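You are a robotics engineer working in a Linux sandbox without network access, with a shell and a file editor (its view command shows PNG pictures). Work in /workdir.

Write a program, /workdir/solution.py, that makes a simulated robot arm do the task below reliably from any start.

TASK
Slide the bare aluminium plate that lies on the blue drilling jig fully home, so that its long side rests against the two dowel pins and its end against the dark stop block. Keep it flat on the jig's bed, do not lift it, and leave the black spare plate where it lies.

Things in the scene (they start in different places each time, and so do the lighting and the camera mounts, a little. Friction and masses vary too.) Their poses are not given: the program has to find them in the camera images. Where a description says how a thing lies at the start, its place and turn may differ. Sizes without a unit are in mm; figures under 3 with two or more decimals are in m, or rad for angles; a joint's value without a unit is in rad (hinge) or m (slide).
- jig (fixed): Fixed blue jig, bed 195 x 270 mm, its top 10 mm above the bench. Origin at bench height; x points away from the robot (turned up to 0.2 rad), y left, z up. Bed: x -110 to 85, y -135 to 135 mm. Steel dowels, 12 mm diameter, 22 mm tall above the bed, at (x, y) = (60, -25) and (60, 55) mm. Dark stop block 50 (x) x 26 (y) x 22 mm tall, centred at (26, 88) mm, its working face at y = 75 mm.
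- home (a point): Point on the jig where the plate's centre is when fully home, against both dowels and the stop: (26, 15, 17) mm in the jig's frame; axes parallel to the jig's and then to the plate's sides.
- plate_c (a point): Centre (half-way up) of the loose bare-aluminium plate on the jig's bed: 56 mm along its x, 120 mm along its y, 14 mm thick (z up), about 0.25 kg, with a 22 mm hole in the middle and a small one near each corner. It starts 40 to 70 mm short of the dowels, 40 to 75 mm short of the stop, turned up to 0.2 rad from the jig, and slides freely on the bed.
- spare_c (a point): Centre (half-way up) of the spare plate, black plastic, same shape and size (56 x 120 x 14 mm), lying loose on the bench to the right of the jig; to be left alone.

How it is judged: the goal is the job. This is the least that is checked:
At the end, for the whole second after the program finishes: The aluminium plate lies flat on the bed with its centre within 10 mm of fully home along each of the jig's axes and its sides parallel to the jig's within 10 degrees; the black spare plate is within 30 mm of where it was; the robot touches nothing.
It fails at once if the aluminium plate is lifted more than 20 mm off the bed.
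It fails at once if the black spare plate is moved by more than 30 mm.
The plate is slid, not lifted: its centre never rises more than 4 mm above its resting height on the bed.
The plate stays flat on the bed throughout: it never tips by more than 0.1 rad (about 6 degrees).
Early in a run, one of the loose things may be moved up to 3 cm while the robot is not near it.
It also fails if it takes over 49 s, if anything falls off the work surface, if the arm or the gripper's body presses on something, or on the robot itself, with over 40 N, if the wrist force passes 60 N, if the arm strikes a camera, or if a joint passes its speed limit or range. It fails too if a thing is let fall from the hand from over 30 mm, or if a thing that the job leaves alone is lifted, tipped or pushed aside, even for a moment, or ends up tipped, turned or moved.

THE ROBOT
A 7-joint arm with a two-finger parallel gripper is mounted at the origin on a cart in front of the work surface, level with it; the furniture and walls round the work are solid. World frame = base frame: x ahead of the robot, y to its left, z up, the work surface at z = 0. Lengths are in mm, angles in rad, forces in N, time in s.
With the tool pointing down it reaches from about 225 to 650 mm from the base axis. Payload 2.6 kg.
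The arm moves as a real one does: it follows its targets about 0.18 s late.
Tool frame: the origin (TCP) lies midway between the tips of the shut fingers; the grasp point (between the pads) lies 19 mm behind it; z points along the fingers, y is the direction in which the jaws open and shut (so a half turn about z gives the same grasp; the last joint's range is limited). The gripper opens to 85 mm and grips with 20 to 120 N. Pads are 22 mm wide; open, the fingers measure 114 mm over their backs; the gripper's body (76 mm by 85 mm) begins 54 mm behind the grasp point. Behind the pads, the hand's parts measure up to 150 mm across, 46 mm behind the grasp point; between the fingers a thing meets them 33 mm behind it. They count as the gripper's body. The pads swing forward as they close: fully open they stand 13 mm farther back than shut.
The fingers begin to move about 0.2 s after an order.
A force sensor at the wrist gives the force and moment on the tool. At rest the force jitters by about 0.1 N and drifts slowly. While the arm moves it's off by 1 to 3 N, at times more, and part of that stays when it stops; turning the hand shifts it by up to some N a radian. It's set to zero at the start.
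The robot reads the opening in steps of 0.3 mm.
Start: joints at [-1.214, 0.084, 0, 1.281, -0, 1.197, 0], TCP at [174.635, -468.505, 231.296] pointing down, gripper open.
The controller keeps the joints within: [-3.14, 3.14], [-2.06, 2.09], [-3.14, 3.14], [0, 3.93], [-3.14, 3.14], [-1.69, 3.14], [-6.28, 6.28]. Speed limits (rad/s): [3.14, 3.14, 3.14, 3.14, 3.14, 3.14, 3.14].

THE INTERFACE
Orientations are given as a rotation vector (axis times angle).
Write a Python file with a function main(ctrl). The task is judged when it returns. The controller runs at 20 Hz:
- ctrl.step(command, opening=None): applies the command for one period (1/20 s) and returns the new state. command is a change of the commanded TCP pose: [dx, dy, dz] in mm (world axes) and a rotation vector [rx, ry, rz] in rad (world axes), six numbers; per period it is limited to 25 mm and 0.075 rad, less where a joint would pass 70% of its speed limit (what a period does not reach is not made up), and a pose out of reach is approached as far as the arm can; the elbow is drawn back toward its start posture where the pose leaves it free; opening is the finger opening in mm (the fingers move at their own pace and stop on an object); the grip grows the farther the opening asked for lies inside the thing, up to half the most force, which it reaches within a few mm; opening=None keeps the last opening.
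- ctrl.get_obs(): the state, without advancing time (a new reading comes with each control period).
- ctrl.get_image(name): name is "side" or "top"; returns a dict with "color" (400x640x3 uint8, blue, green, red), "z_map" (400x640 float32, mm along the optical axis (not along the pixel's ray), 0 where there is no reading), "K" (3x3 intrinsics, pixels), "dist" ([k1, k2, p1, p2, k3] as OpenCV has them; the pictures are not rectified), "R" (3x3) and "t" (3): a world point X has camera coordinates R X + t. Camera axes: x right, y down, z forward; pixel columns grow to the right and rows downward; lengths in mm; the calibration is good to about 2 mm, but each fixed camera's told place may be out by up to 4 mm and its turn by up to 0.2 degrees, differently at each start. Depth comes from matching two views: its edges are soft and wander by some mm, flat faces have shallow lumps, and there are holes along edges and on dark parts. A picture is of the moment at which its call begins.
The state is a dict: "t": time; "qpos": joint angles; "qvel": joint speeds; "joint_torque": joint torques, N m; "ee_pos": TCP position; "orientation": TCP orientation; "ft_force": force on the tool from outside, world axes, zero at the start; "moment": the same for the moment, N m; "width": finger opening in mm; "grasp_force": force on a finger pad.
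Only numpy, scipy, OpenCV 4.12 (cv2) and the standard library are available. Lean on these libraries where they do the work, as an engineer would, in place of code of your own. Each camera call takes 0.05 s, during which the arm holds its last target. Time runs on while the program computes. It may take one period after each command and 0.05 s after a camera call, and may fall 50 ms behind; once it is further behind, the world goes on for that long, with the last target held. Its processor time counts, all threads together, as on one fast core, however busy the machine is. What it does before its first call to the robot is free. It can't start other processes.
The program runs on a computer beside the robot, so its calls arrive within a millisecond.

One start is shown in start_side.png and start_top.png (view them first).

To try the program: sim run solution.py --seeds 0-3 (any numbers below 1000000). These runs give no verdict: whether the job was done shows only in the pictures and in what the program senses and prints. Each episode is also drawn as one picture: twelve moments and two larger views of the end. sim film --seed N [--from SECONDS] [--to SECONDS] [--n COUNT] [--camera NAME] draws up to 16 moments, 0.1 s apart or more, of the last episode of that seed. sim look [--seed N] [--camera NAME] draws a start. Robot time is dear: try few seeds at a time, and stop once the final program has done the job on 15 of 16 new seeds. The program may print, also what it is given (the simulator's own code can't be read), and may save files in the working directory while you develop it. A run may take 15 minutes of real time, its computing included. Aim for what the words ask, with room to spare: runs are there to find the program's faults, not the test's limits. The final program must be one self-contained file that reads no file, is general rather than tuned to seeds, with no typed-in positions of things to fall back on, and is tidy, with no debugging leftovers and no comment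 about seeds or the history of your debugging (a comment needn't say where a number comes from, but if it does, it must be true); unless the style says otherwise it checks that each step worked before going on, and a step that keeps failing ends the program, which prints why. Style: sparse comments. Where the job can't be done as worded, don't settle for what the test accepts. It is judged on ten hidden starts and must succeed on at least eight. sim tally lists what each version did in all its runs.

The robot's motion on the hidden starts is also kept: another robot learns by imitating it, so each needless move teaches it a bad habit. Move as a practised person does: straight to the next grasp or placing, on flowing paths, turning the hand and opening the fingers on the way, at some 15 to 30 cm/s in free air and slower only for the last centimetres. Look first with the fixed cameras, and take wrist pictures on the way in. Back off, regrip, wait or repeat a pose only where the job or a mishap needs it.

View /workdir/start_side.png

View /workdir/start_top.png

```bash
cd /workdir; ls -la; sim --help; sim run --help; sim look --help; sim film --help
```

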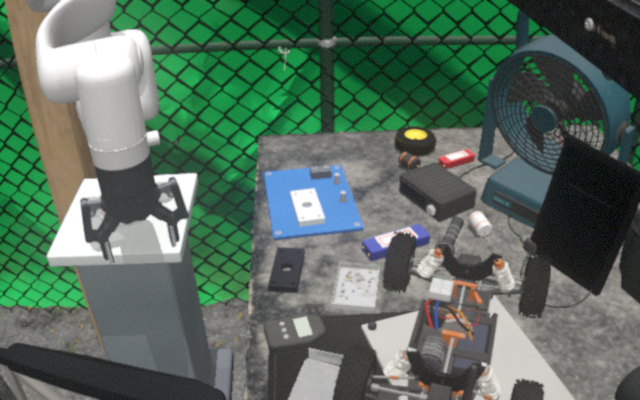

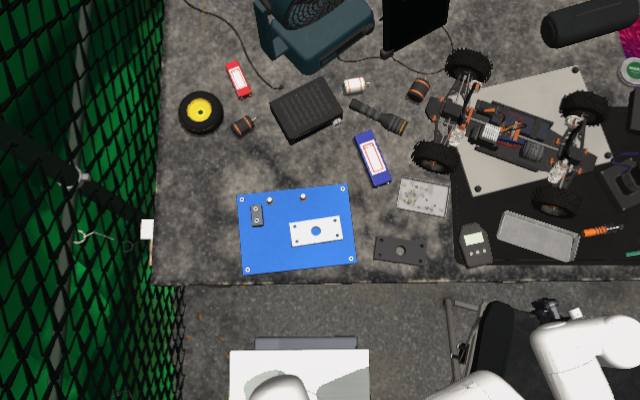

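```text
total 816
drwxr-xr-x  3 agent agent   4096 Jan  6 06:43 .
drwxr-xr-x 23 root  root    4096 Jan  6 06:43 ..
drwxr-xr-x  2 agent agent   4096 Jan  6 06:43 pics
-rw-r--r--  1 agent agent 433124 Jan  1  1970 start_side.png
-rw-r--r--  1 agent agent 386336 Jan  1  1970 start_top.png
usage: sim [-h] {run,look,film,tally} ...

positional arguments:
  {run,look,film,tally}

options:
  -h, --help            show this help message and exit
usage: sim run [-h] [--seeds SEEDS] [--film] program

positional arguments:
  program

options:
  -h, --help     show this help message and exit
  --seeds SEEDS
  --film
usage: sim look [-h] [--seed SEED] [--camera CAMERA]

options:
  -h, --help       show this help message and exit
  --seed SEED
  --camera CAMERA
usage: sim film [-h] [--seed SEED] [--from START] [--to STOP] [--n N]
                [--camera CAMERA]

options:
  -h, --help       show this help message and exit
  --seed SEED
  --from START
  --to STOP
  --n N
  --camera CAMERA
```

```bash
cd /workdir; mkdir -p d; cat > cap.py <<'E'
import numpy as np, pickle, time, os
def main(ctrl):
    o=ctrl.get_obs(); 
    d={n:ctrl.get_image(n) for n in("top","side")}
    d['top2']=ctrl.get_image('top')
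    d['obs']=o
    n=len(os.listdir('d'))
    pickle.dump(d,open(f'd/c{n}_{os.getpid()}.pkl','wb'))
    print(o)
    for k in('top','side'):
        i=d[k]; print(k,i['K'],i['dist'],-i['R'].T@i['t'],i['R'])
E
sim run cap.py --seeds 0-7; ls d pics; nproc
```

```text
seed 0: ran (1.45 s)
  peaks (forces smoothed over 0.04 s; joint_speed as a share of its limit): {'wrist_N': 0.02, 'joint_speed': 0.0}
  printed:
    {'t': 0.0, 'qpos': array([-1.21400164e+00,  8.38001303e-02,  3.22823143e-06,  1.28090101e+00,
           -5.88177945e-08,  1.19709472e+00,  3.28587742e-06]), 'qvel': array([-2.85848452e-03, -1.27952876e-03, -2.57086830e-03,  3.24406562e-04,
            1.14711159e-03,  5.41353864e-03,  3.55269318e-05]), 'joint_torque': array([ -0.06395166, -21.70673456,  -0.02207741,  16.23630164,
             0.0668142 ,  -1.63416406,   0.06177462]), 'ee_pos': array([ 174.63654329, -468.50665466,  231.29675554]), 'orientation': array([ 2.58038349e+00, -1.79198339e+00,  8.14046701e-06]), 'ft_force': array([0., 0., 0.]), 'moment': array([-0.00323093, -0.00208989, -0.00485984]), 'grasp_force': 0.0, 'width': 85.536}
    top [[561.51630167   0.         321.35923911]
     [  0.         561.51630167 209.00932594]
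     [  0.           0.           1.        ]] [0.00684016 0.         0.         0.         0.        ] [ 216.7854753   -28.59368229 1335.02510769] [[ 0.00400088 -0.99998875  0.0025476 ]
     [-0.98174354 -0.00441234 -0.19015823]
     [ 0.19016733 -0.00174029 -0.98175015]]
    side [[603.980525     0.         327.09938849]
     [  0.         603.980525   192.10326099]
     [  0.           0.           1.        ]] [-0.22462279  0.          0.          0.          0.        ] [  371.51349533 -1156.37393795   748.46430174] [[ 0.99646464 -0.08197876 -0.01837671]
     [-0.05945577 -0.53357573 -0.84365985]
     [ 0.05935682  0.84176981 -0.53656346]]
seed 1: ran (1.45 s)
  peaks (forces smoothed over 0.04 s; joint_speed as a share of its limit): {'wrist_N': 0.02, 'joint_speed': 0.0}
  printed:
    {'t': 0.0, 'qpos': array([-1.21399966e+00,  8.38019467e-02,  4.64166688e-07,  1.28089904e+00,
            5.01070748e-07,  1.19709996e+00, -6.31675635e-07]), 'qvel': array([-0.00245226, -0.00024787,  0.00272911,  0.00272761,  0.00149582,
            0.00330492,  0.00083139]), 'joint_torque': array([-5.49414842e-02, -2.16396903e+01,  1.01531927e-02,  1.63161103e+01,
            1.26536348e-01, -1.60841438e+00,  6.07248880e-02]), 'ee_pos': array([ 174.63555066, -468.50476194,  231.29461409]), 'orientation': array([-2.58038718e+00,  1.79198033e+00,  3.25249024e-06]), 'ft_force': array([0., 0., 0.]), 'moment': array([ 0.00479574, -0.01097242,  0.0032463 ]), 'grasp_force': 0.0, 'width': 85.536}
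    top [[561.51630167   0.         321.35923911]
     [  0.         561.51630167 209.00932594]
     [  0.           0.           1.        ]] [0.00684016 0.         0.         0.         0.        ] [ 219.03525838  -40.03924549 1332.12934468] [[-0.0191321  -0.9998052   0.00485104]
     [-0.98596474  0.01806195 -0.16597381]
     [ 0.16585385 -0.00795838 -0.98611823]]
    side [[603.980525     0.         327.09938849]
     [  0.         603.980525   192.10326099]
     [  0.           0.           1.        ]] [-0.22462279  0.          0.          0.          0.        ] [  389.04000336 -1151.17443451   771.42651481] [[ 0.9980631  -0.06158417 -0.00879998]
     [-0.04192571 -0.56136628 -0.82650477]
     [ 0.04595959  0.82527286 -0.56286093]]
seed 2: ran (1.45 s)
  peaks (forces smoothed over 0.04 s; joint_speed as a share of its limit): {'wrist_N': 0.02, 'joint_speed': 0.0}
  printed:
    {'t': 0.0, 'qpos': array([-1.21399699e+00,  8.38020145e-02,  1.73890411e-06,  1.28090083e+00,
           -1.65528961e-06,  1.19710155e+00,  6.89203804e-07]), 'qvel': array([ 1.65115409e-03,  8.60500825e-04,  1.39455065e-03, -1.70080340e-03,
            1.15288826e-03,  1.88748421e-03, -2.73138015e-05]), 'joint_torque': array([-6.51611592e-02, -2.17012293e+01, -9.00497131e-02,  1.62355703e+01,
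            8.51816801e-02, -1.62961387e+00, -1.07443163e-02]), 'ee_pos': array([ 174.6369975 , -468.50437808,  231.29521594]), 'orientation': array([-2.58039158e+00,  1.79197687e+00,  4.78777060e-06]), 'ft_force': array([0., 0., 0.]), 'moment': array([ 0.00120779,  0.00630112, -0.00343182]), 'grasp_force': 0.0, 'width': 85.536}
    top [[561.51630167   0.         321.35923911]
     [  0.         561.51630167 209.00932594]
     [  0.           0.           1.        ]] [0.00684016 0.         0.         0.         0.        ] [ 203.55389654  -46.60734961 1358.76381717] [[-0.02866821 -0.99955941 -0.00768895]
     [-0.98242033  0.02959451 -0.18432163]
     [ 0.18446797  0.00226961 -0.98283591]]
    side [[603.980525     0.         327.09938849]
     [  0.         603.980525   192.10326099]
     [  0.           0.           1.        ]] [-0.22462279  0.          0.          0.          0.        ] [  393.56577301 -1157.45918252   766.15985142] [[ 0.99720449 -0.07325452 -0.01473055]
     [-0.05139271 -0.52930718 -0.8468723 ]
     [ 0.05424024  0.8452619  -0.53159224]]
seed 3: ran (1.45 s)
  peaks (forces smoothed over 0.04 s; joint_speed as a share of its limit): {'wrist_N': 0.02, 'joint_speed': 0.0}
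  printed:
    {'t': 0.0, 'qpos': array([-1.21399891e+00,  8.38016579e-02, -2.40698262e-07,  1.28090060e+00,
            3.16862245e-06,  1.19709892e+00,  1.31418245e-06]), 'qvel': array([ 0.0002011 ,  0.00140876, -0.00081843, -0.00105401, -0.00019297,
           -0.00049395, -0.00038958]), 'joint_torque': array([ 2.90621165e-03, -2.16725991e+01, -5.50466584e-02,  1.61743420e+01,
            8.34386522e-02, -1.59069971e+00,  7.47173059e-02]), 'ee_pos': array([ 174.63640744, -468.50529413,  231.29549915]), 'orientation': array([-2.58038433e+00,  1.79198384e+00, -2.65606983e-06]), 'ft_force': array([0., 0., 0.]), 'moment': array([-0.00319177, -0.00443714, -0.00678516]), 'grasp_force': 0.0, 'width': 85.536}
    top [[561.51630167   0.         321.35923911]
     [  0.         561.51630167 209.00932594]
     [  0.           0.           1.        ]] [0.00684016 0.         0.         0.         0.        ] [ 219.03692636  -47.1579801  1354.10263974] [[-0.0124009  -0.99990469 -0.00606851]
     [-0.98485984  0.01326332 -0.17284439]
     [ 0.17290841  0.0038332  -0.98493045]]
    side [[603.980525     0.         327.09938849]
     [  0.         603.980525   192.10326099]
     [  0.           0.           1.        ]] [-0.22462279  0.          0.          0.          0.        ] [  371.17213872 -1160.80895424   762.50707254] [[ 0.99754396 -0.06586509  0.02382923]
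     [-0.01594149 -0.54477305 -0.83843198]
     [ 0.06820492  0.83599289 -0.54448506]]
seed 4: ran (1.45 s)
  peaks (forces smoothed over 0.04 s; joint_speed as a share of its limit): {'wrist_N': 0.02, 'joint_speed': 0.0}
  printed:
    {'t': 0.0, 'qpos': array([-1.21399919e+00,  8.38020301e-02,  1.17922322e-06,  1.28090219e+00,
            9.14513525e-07,  1.19709878e+00, -2.98685351e-06]), 'qvel': array([-0.00088372, -0.00136264, -0.00154555,  0.00097957,  0.00087246,
            0.00063983, -0.00039678]), 'joint_torque': array([ -0.04110117, -21.75548855,  -0.0795468 ,  16.24786548,
             0.0529394 ,  -1.5413515 ,  -0.02698577]), 'ee_pos': array([ 174.63665837, -468.50577371,  231.2959958 ]), 'orientation': array([ 2.58039190e+00, -1.79197713e+00,  2.62678769e-06]), 'ft_force': array([0., 0., 0.]), 'moment': array([ 0.01260286, -0.0090519 ,  0.01353403]), 'grasp_force': 0.0, 'width': 85.536}
    top [[561.51630167   0.         321.35923911]
     [  0.         561.51630167 209.00932594]
     [  0.           0.           1.        ]] [0.00684016 0.         0.         0.         0.        ] [ 220.8151904   -41.54214625 1329.6012143 ] [[-0.03115873 -0.99950903  0.00329251]
     [-0.98093701  0.02994728 -0.19200455]
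     [ 0.19181168 -0.00921236 -0.98138851]]
    side [[603.980525     0.         327.09938849]
     [  0.         603.980525   192.10326099]
     [  0.           0.           1.        ]] [-0.22462279  0.          0.          0.          0.        ] [  378.14954359 -1149.21543281   771.93278657] [[ 0.99760608 -0.0663503   0.01948705]
     [-0.02008015 -0.54759443 -0.83650291]
     [ 0.06617322  0.83410909 -0.54761586]]
seed 5: ran (1.45 s)
  peaks (forces smoothed over 0.04 s; joint_speed as a share of its limit): {'wrist_N': 0.02, 'joint_speed': 0.0}
  printed:
    {'t': 0.0, 'qpos': array([-1.21399876e+00,  8.37999285e-02,  6.63862330e-07,  1.28089758e+00,
            1.29102456e-06,  1.19709629e+00, -3.58715485e-06]), 'qvel': array([-0.00144308, -0.0025915 ,  0.00057453,  0.0002811 ,  0.00103151,
           -0.00230733, -0.0020074 ]), 'joint_torque': array([-1.31371912e-02, -2.17717724e+01, -1.80996960e-02,  1.61434820e+01,
            4.08411093e-02, -1.64626419e+00,  8.91343577e-02]), 'ee_pos': array([ 174.6364364 , -468.50506409,  231.29528438]), 'orientation': array([-2.58039203e+00,  1.79197650e+00, -2.87673000e-06]), 'ft_force': array([0., 0., 0.]), 'moment': array([-0.00106509,  0.0028509 ,  0.00457002]), 'grasp_force': 0.0, 'width': 85.536}
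    top [[561.51630167   0.         321.35923911]
     [  0.         561.51630167 209.00932594]
     [  0.           0.           1.        ]] [0.00684016 0.         0.         0.         0.        ] [ 194.60598546  -40.99524599 1359.02178517] [[-1.82456106e-02 -9.99833434e-01  4.50363621e-04]
     [-9.80284062e-01  1.78002191e-02 -1.96790014e-01]
     [ 1.96749218e-01 -4.03203824e-03 -9.80445556e-01]]
    side [[603.980525     0.         327.09938849]
     [  0.         603.980525   192.10326099]
     [  0.           0.           1.        ]] [-0.22462279  0.          0.          0.          0.        ] [  401.09615198 -1161.17237627   756.19697543] [[ 0.998482   -0.05233622 -0.01716426]
     [-0.04241115 -0.53172077 -0.84585715]
     [ 0.03514237  0.8453011  -0.53313326]]
seed 6: ran (1.45 s)
  peaks (forces smoothed over 0.04 s; joint_speed as a share of its limit): {'wrist_N': 0.02, 'joint_speed': 0.0}
  printed:
    {'t': 0.0, 'qpos': array([-1.21400182e+00,  8.37996030e-02,  5.92273920e-07,  1.28089975e+00,
           -2.31396687e-06,  1.19710121e+00, -1.57898521e-07]), 'qvel': array([ 0.00010259, -0.00158011, -0.0011567 ,  0.00118504,  0.00037243,
            0.00047011, -0.00013371]), 'joint_torque': array([ 1.57555907e-02, -2.16431645e+01, -1.92161908e-02,  1.62483287e+01,
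            1.12159721e-02, -1.59524789e+00,  1.39159127e-02]), 'ee_pos': array([ 174.63399981, -468.50531501,  231.29599257]), 'orientation': array([ 2.58038662e+00, -1.79198276e+00, -3.25814018e-06]), 'ft_force': array([0., 0., 0.]), 'moment': array([0.00554455, 0.00201772, 0.0025716 ]), 'grasp_force': 0.0, 'width': 85.536}
    top [[561.51630167   0.         321.35923911]
     [  0.         561.51630167 209.00932594]
     [  0.           0.           1.        ]] [0.00684016 0.         0.         0.         0.        ] [ 203.27041693  -60.21815056 1358.48929486] [[ 0.02279004 -0.99973879 -0.00172257]
     [-0.98324604 -0.02210231 -0.18093843]
     [ 0.1808531   0.00581731 -0.98349292]]
    side [[603.980525     0.         327.09938849]
     [  0.         603.980525   192.10326099]
     [  0.           0.           1.        ]] [-0.22462279  0.          0.          0.          0.        ] [  375.18206594 -1163.31135344   771.10864998] [[ 0.9976413  -0.06847904  0.00473883]
     [-0.03315706 -0.54119655 -0.84024217]
     [ 0.06010362  0.83810316 -0.5421906 ]]
seed 7: ran (1.45 s)
  peaks (forces smoothed over 0.04 s; joint_speed as a share of its limit): {'wrist_N': 0.02, 'joint_speed': 0.0}
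  printed:
    {'t': 0.0, 'qpos': array([-1.21400109e+00,  8.38020977e-02,  1.69971389e-07,  1.28089682e+00,
            9.30491026e-07,  1.19709693e+00, -2.62079730e-07]), 'qvel': array([ 4.52133037e-05,  1.14805288e-04,  2.00946291e-03, -1.26765314e-03,
            8.30701242e-04,  2.28309123e-03, -1.43705829e-03]), 'joint_torque': array([  0.07361646, -21.7477182 ,  -0.1307211 ,  16.31037112,
             0.04800993,  -1.70624345,   0.06670223]), 'ee_pos': array([ 174.63486422, -468.50511965,  231.29382894]), 'orientation': array([-2.58038522e+00,  1.79198327e+00,  2.06982965e-06]), 'ft_force': array([0., 0., 0.]), 'moment': array([-0.00676809,  0.00453249,  0.01227879]), 'grasp_force': 0.0, 'width': 85.536}
    top [[561.51630167   0.         321.35923911]
     [  0.         561.51630167 209.00932594]
     [  0.           0.           1.        ]] [0.00684016 0.         0.         0.         0.        ] [ 220.85804351  -30.05663326 1328.33268791] [[-0.01642171 -0.99955877  0.02475079]
     [-0.98496988  0.01191522 -0.17231472]
     [ 0.17194378 -0.02720848 -0.98473095]]
    side [[603.980525     0.         327.09938849]
     [  0.         603.980525   192.10326099]
     [  0.           0.           1.        ]] [-0.22462279  0.          0.          0.          0.        ] [  373.80275611 -1176.50381221   741.50136094] [[ 0.99825922 -0.05598607  0.01854968]
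     [-0.01354142 -0.52367724 -0.85180912]
     [ 0.05740349  0.85007512 -0.52352377]]
8 run
d:
c0_879.pkl
c1_878.pkl
c2_881.pkl
c3_880.pkl
c4_920.pkl
c5_917.pkl
c6_914.pkl
c7_923.pkl

pics:
4
```

```bash
cd /workdir; cat > v.py <<'E'
import pickle,glob,cv2,numpy as np
def ortho(im,z,x0=230,x1=560,y0=-330,y1=230,s=1.0):
    xs=np.arange(x1,x0,-s); ys=np.arange(y1,y0,-s)
    Y,X=np.meshgrid(ys,xs); P=np.stack([X,Y,np.full_like(X,z)],-1).reshape(-1,3).astype(float)
    uv=cv2.projectPoints(P,cv2.Rodrigues(im['R'])[0],im['t'],im['K'],im['dist'])[0].reshape(X.shape+(2,)).astype('f4')
    v,u=np.mgrid[:400,:640]; n=cv2.undistortPoints(np.stack([u,v],-1).reshape(-1,1,2).astype('f4'),im['K'],im['dist']).reshape(400,640,2)
    W=(np.dstack([n,np.ones((400,640))])*im['z_map'][...,None]-im['t'])@im['R']
    h=np.where(im['z_map']>0,W[...,2],-10).astype('f4')
    hh=cv2.remap(h,uv[...,0],uv[...,1],cv2.INTER_NEAREST)
    return cv2.remap(im['color'],uv[...,0],uv[...,1],cv2.INTER_CUBIC), cv2.applyColorMap(np.clip((hh+10)*4,0,255).astype('u1'),cv2.COLORMAP_TURBO)
if __name__=='__main__':
  rows=[]
  for f in sorted(glob.glob('d/c*.pkl')):
    d=pickle.load(open(f,'rb'))
    a,b=ortho(d['top'],24); c,e=ortho(d['side'],24)
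    rows.append(np.hstack([a,b,c]))
  cv2.imwrite('o1.png',np.vstack(rows[:4]));cv2.imwrite('o2.png',np.vstack(rows[4:8]))
E
python3 v.py
```

View /workdir/o1.png

View /workdir/o2.png

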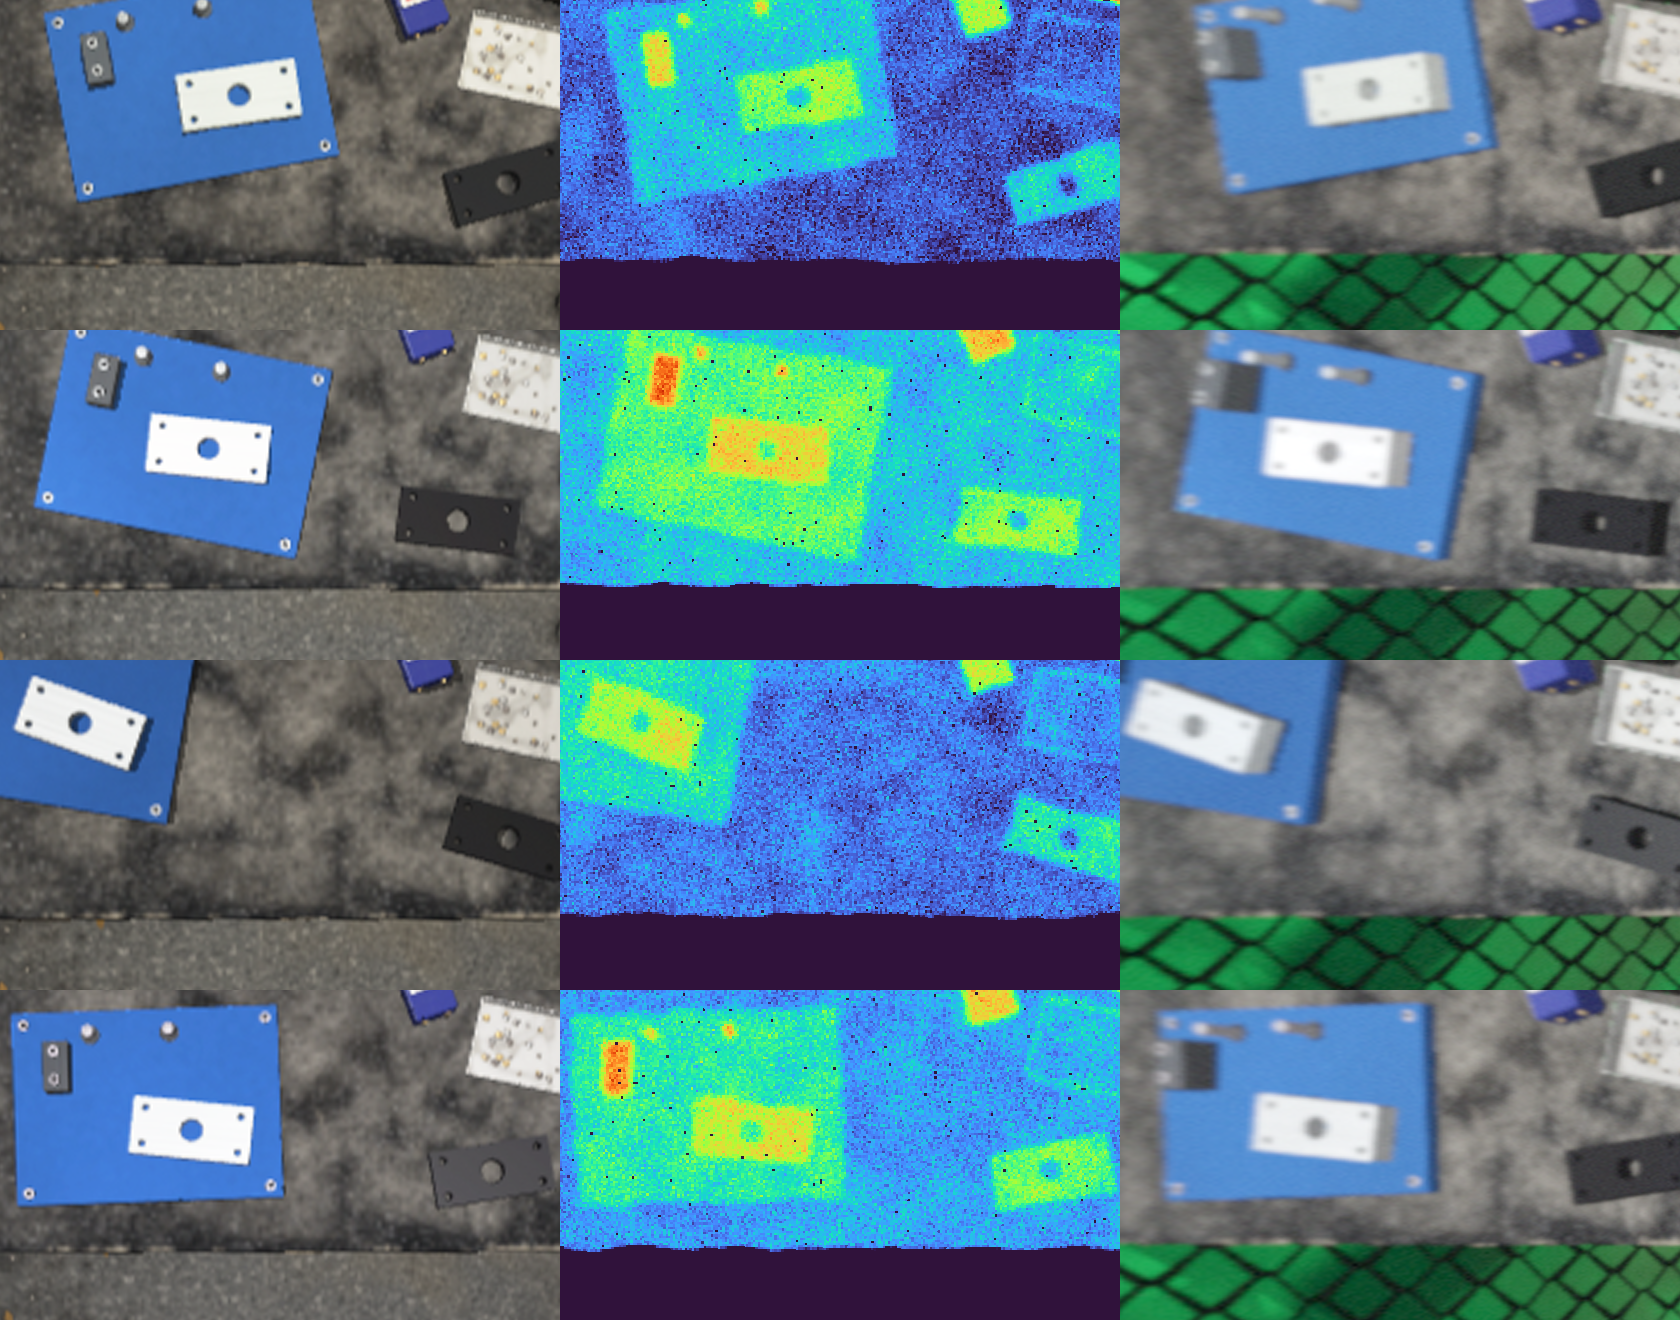

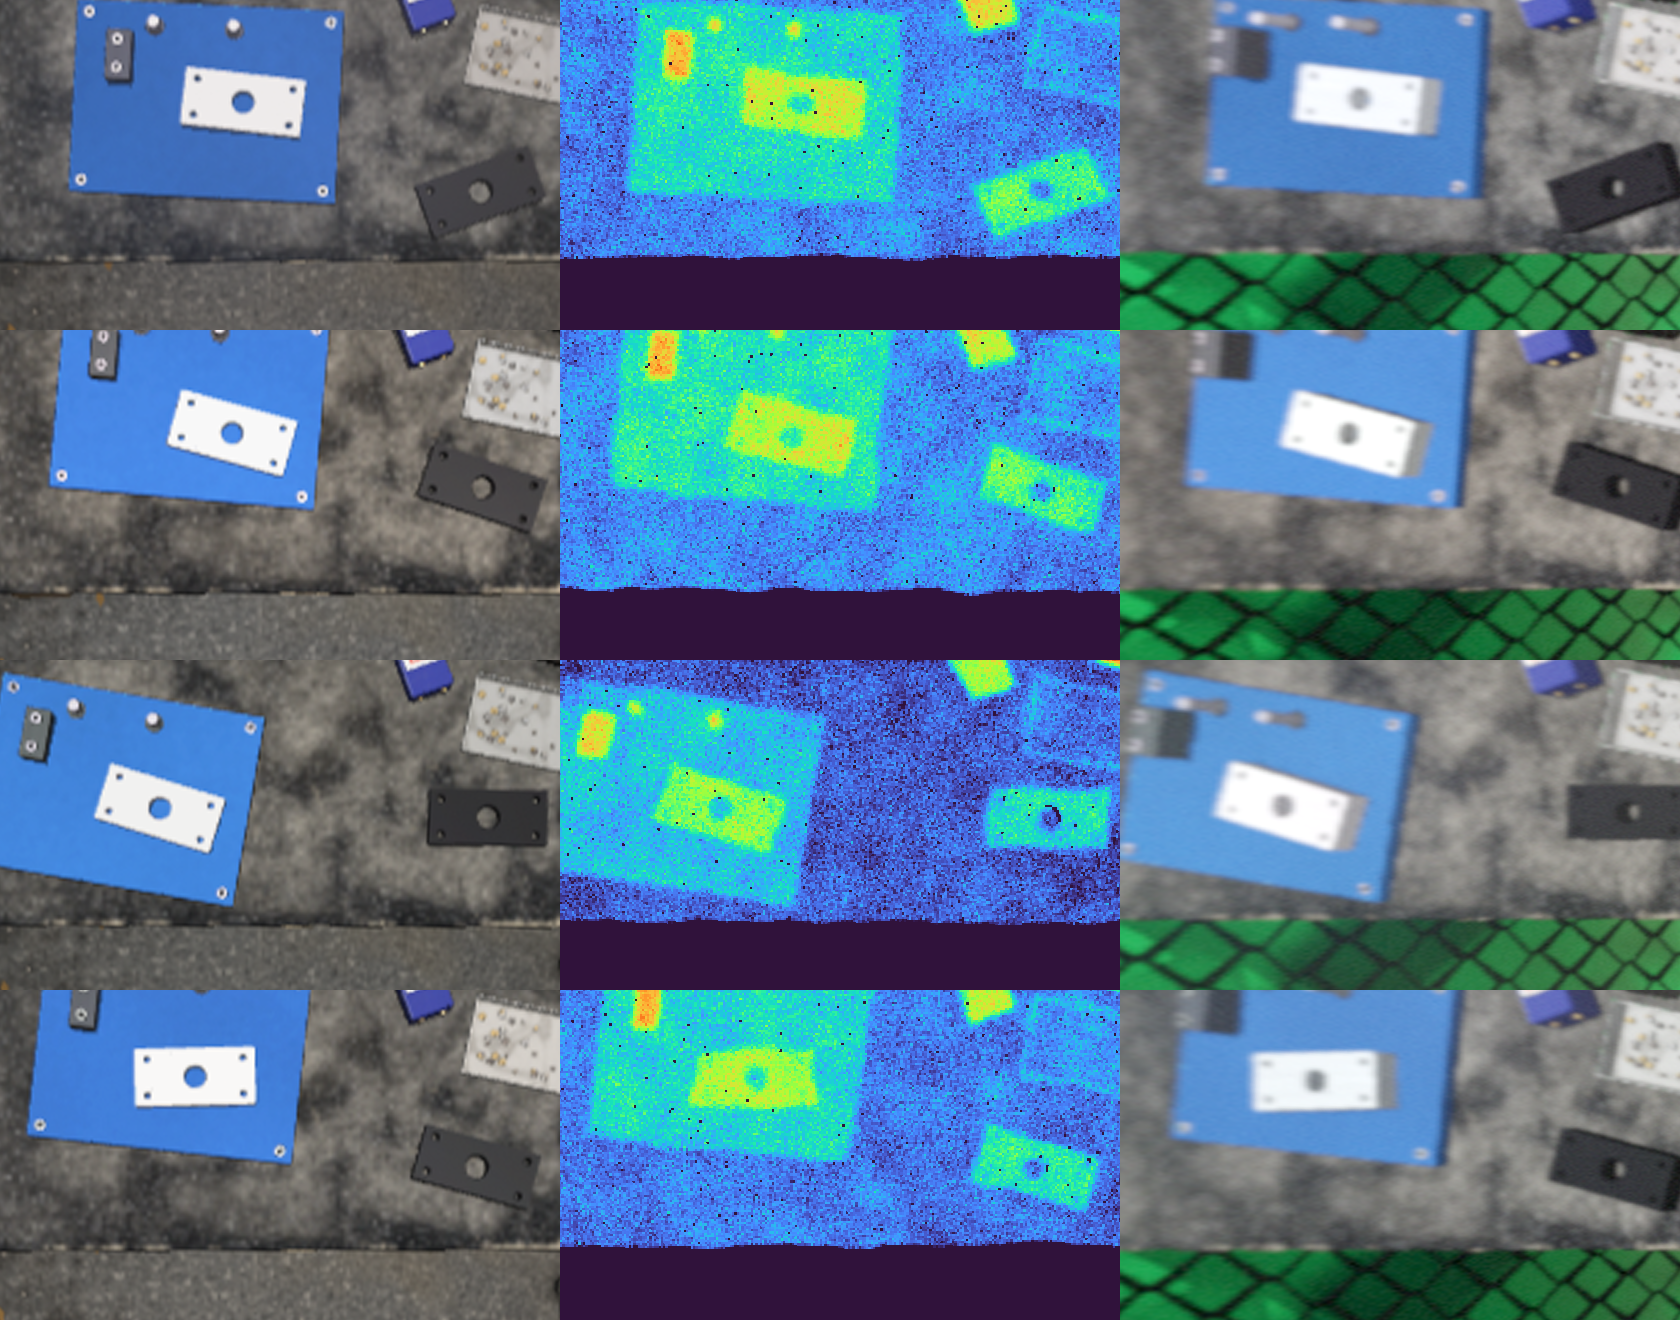

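```bash
cd /workdir; cat > solution.py <<'E'
"""Slide the aluminium plate home on the drilling jig.

The plate is pinched across its width, slid so that the far finger passes between the
dowels, and seated by force. Planar poses are (x, y, yaw); units are mm, rad, N and s.
"""
import itertools

import cv2
import numpy as np
from scipy.optimize import least_squares
from scipy.spatial.transform import Rotation

cv2.setNumThreads(1)

DT = 0.05
BED_TOP, PLATE_TOP = 10.0, 24.0
PLATE_WIDTH, PLATE_LENGTH = 56.0, 120.0
BED_BOX = ((-110.0, 85.0), (-135.0, 135.0), (0.0, BED_TOP))
PLATE_BOX = ((-28.0, 28.0), (-60.0, 60.0), (BED_TOP, PLATE_TOP))
DOWELS = np.array([[60.0, -25.0], [60.0, 55.0]])
DOWEL_RADIUS = 6.0
HOME = np.array([26.0, 15.0, 0.0])


class StepFailed(Exception):
    pass


# ---------------------------------------------------------------- geometry

def rot(yaw):
    c, s = np.cos(yaw), np.sin(yaw)
    return np.array([[c, -s], [s, c]])


def compose(frame, pose):
    return np.append(frame[:2] + rot(frame[2]) @ pose[:2], frame[2] + pose[2])


def relative(frame, pose):
    return np.append((pose[:2] - frame[:2]) @ rot(frame[2]), pose[2] - frame[2])


def place(pose, points):
    return np.column_stack([points[:, :2] @ rot(pose[2]).T + pose[:2], points[:, 2]])


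def wrap_half_turn(angle):
    return (angle + np.pi / 2) % np.pi - np.pi / 2


# ---------------------------------------------------------------- vision

def project(image, points):
    cam = points @ image["R"].T + image["t"]
    zero = np.zeros(3)
    return cv2.projectPoints(cam, zero, zero, image["K"], image["dist"])[0][:, 0]


def back_project(image, pixels, height):
    flat = cv2.undistortPoints(pixels.reshape(-1, 1, 2).astype(float), image["K"], image["dist"])
    rays = cv2.convertPointsToHomogeneous(flat)[:, 0] @ image["R"]
    eye = -image["R"].T @ image["t"]
    return (eye + rays * (height - eye[2]) / rays[:, 2:])[:, :2]


def sample(picture, pixels):
    return cv2.remap(picture, pixels.astype(np.float32), None, cv2.INTER_LINEAR)


def blueness(color):
    b, r = color[..., 0].astype(np.float32), color[..., 2].astype(np.float32)
    return (b - r) / (b + r + 10)


def outline(image, box, pose):
    """Points on the long edges of a box's silhouette, and their outward image normals."""
    corners = np.array(list(itertools.product(*box)))
    pixels = project(image, place(pose, corners))
    hull = cv2.convexHull(pixels.astype(np.float32), returnPoints=False).ravel()
    points, normals = [], []
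    for i, j in zip(hull, np.roll(hull, 1)):
        if corners[i, 2] != corners[j, 2]:
            continue
        normal = rot(np.pi / 2) @ (pixels[j] - pixels[i])
        normal *= np.sign(normal @ (pixels[i] - pixels.mean(0))) / np.linalg.norm(normal)
        for share in np.linspace(0.12, 0.88, 20):
            points.append(corners[i] + share * (corners[j] - corners[i]))
            normals.append(normal)
    return np.array(points), np.array(normals)


def fit_box(image, box, pose, blue_inside, name):
    """Refine a box's pose so that its silhouette lies on the borders of the blue."""
    blue = blueness(image["color"]) * (1 if blue_inside else -1)
    for reach in (6.0, 3.0, 3.0):
        points, normals = outline(image, box, pose)
        pixels = project(image, place(pose, points))
        offsets = np.arange(-reach, reach + 0.1, 0.25)
        profile = sample(blue, pixels[:, None] + offsets[:, None] * normals[:, None])
        drop = profile[:, :-8] - profile[:, 8:]
        strongest = drop.max(1, keepdims=True)
        seen = strongest[:, 0] > 0.15
        if seen.mean() < 0.4:
            raise StepFailed(f"the {name}'s outline is not visible")
        weight = np.maximum(drop - 0.7 * strongest, 0)[seen]
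        points, normals = points[seen], normals[seen]
        edges = pixels[seen] + normals * (weight @ offsets[4:-4] / weight.sum(1))[:, None]

        def misfit(p):  # p[3] takes up the blur that makes a bright thing look larger
            gaps = ((project(image, place(p, points)) - edges) * normals).sum(1)
            return np.append(gaps + p[3], p[3])

        fit = least_squares(misfit, np.append(pose, 0.0), loss="soft_l1", f_scale=0.3,
                            x_scale=[1, 1, 0.01, 0.5], max_nfev=8)
        pose = fit.x[:3]
    if (np.abs(fit.fun) < 1.0).sum() < 0.4 * len(seen):
        raise StepFailed(f"the {name}'s outline does not match its shape")
    return pose


def find_jig(image):
    """The jig's pose in the world, as this camera sees it."""
    hsv = cv2.cvtColor(image["color"], cv2.COLOR_BGR2HSV)
    mask = cv2.inRange(hsv, (100, 100, 60), (116, 255, 255))
    contours = cv2.findContours(mask, cv2.RETR_EXTERNAL, cv2.CHAIN_APPROX_SIMPLE)[0]
    for contour in sorted(contours, key=cv2.contourArea, reverse=True)[:5]:
        border = back_project(image, contour, BED_TOP).astype(np.float32)
        centre, size, degrees = cv2.minAreaRect(border)
        if np.allclose(sorted(size), np.ptp(BED_BOX, axis=1)[:2], atol=35):
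            yaw = wrap_half_turn(np.radians(degrees + (90 if size[0] > size[1] else 0)))
            guess = compose(np.array([*centre, yaw]), -np.array([np.mean(BED_BOX[0]), 0, 0]))
            return fit_box(image, BED_BOX, guess, True, "jig")
    raise StepFailed("no blue jig in view")


def find_plate(image, jig):
    """The plate's pose in the jig's frame; jig is the pose seen by the same camera."""
    cell, half = 3.0, 24
    xs, ys = np.arange(-160, 135, cell), np.arange(-190, 160, cell)
    grid = np.stack(np.meshgrid(xs, ys, [PLATE_TOP], indexing="ij"), -1).reshape(-1, 3)
    pixels = project(image, place(jig, grid)).reshape(len(xs), len(ys), 2)
    red = sample(image["color"], pixels)[..., 2].astype(np.float32)
    patch = np.stack(np.mgrid[-half:half + 1, -half:half + 1], -1) * cell
    matches = []
    for yaw in np.arange(-0.6, 0.61, 0.1):
        outside = (np.abs(patch @ rot(yaw)) - [PLATE_WIDTH / 2, PLATE_LENGTH / 2]).max(-1)
        face, rim = outside < 0, (outside > 0) & (outside < 10)
        kernel = (face / face.sum() - rim / rim.sum()).astype(np.float32)
        _, score, _, (col, row) = cv2.minMaxLoc(cv2.matchTemplate(red, kernel, cv2.TM_CCORR))
        matches.append((score, xs[row + half], ys[col + half], yaw))
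    score, *guess = max(matches)
    if score < 30:
        raise StepFailed("no bright plate on the jig")
    return relative(jig, fit_box(image, PLATE_BOX, compose(jig, np.array(guess)), False, "plate"))
E
cat > t.py <<'E'
import pickle,glob,time,numpy as np
from solution import *
np.set_printoptions(precision=3,suppress=True)
for f in sorted(glob.glob('d/c*.pkl')):
    d=pickle.load(open(f,'rb'))
    for k in('top','top2','side'):
        t=time.process_time(); j=find_jig(d[k]); t1=time.process_time(); p=find_plate(d[k],j); t2=time.process_time()
        print(f[:4],k.ljust(5),j,p,round(t1-t,3),round(t2-t1,3))
E
OMP_NUM_THREADS=1 python3 t.py
```

```text
d/c0 top   [491.762  42.368   0.181] [-34.307 -44.782  -0.04 ] 0.037 0.06
d/c0 top2  [491.758  42.367   0.181] [-34.303 -44.785  -0.04 ] 0.03 0.051
d/c0 side  [497.048  35.402   0.184] [-34.021 -45.741  -0.042] 0.027 0.029
d/c1 top   [466.995  45.727  -0.197] [-19.132 -27.855   0.093] 0.016 0.031
d/c1 top2  [467.004  45.726  -0.197] [-19.138 -27.854   0.093] 0.018 0.035
d/c1 side  [463.009  48.724  -0.193] [-19.889 -29.09    0.089] 0.019 0.03
d/c2 top   [529.268 180.391  -0.164] [-25.662 -34.384  -0.177] 0.017 0.035
d/c2 top2  [529.276 180.394  -0.164] [-25.666 -34.379  -0.177] 0.017 0.029
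d/c2 side  [525.921 188.372  -0.157] [-27.421 -35.215  -0.181] 0.02 0.028
d/c3 top   [460.2    85.287   0.036] [-40.715 -44.525  -0.136] 0.018 0.031
d/c3 top2  [460.201  85.284   0.036] [-40.717 -44.524  -0.136] 0.016 0.035
d/c3 side  [461.957  84.332   0.038] [-40.961 -45.426  -0.146] 0.023 0.034
d/c4 top   [474.958  24.554  -0.048] [-14.079 -37.578  -0.067] 0.017 0.029
d/c4 top2  [474.954  24.553  -0.048] [-14.071 -37.579  -0.067] 0.017 0.029
d/c4 side  [477.893  30.808  -0.048] [-14.625 -38.084  -0.074] 0.018 0.028
d/c5 top   [504.13   41.028  -0.088] [-41.7   -46.268  -0.18 ] 0.022 0.032
d/c5 top2  [504.129  41.029  -0.088] [-41.701 -46.269  -0.18 ] 0.021 0.029
d/c5 side  [503.234  48.94   -0.085] [-43.554 -47.711  -0.182] 0.02 0.03
d/c6 top   [445.481 112.383  -0.171] [-25.108 -46.452  -0.13 ] 0.02 0.026
d/c6 top2  [445.479 112.387  -0.171] [-25.103 -46.456  -0.13 ] 0.019 0.026
d/c6 side  [447.582 112.961  -0.166] [-26.597 -47.239  -0.129] 0.02 0.026
d/c7 top   [512.382  61.136  -0.108] [-34.626 -29.281   0.129] 0.02 0.031
d/c7 top2  [512.385  61.13   -0.108] [-34.631 -29.275   0.129] 0.019 0.033
d/c7 side  [508.071  64.202  -0.109] [-34.758 -30.38    0.13 ] 0.019 0.03
```

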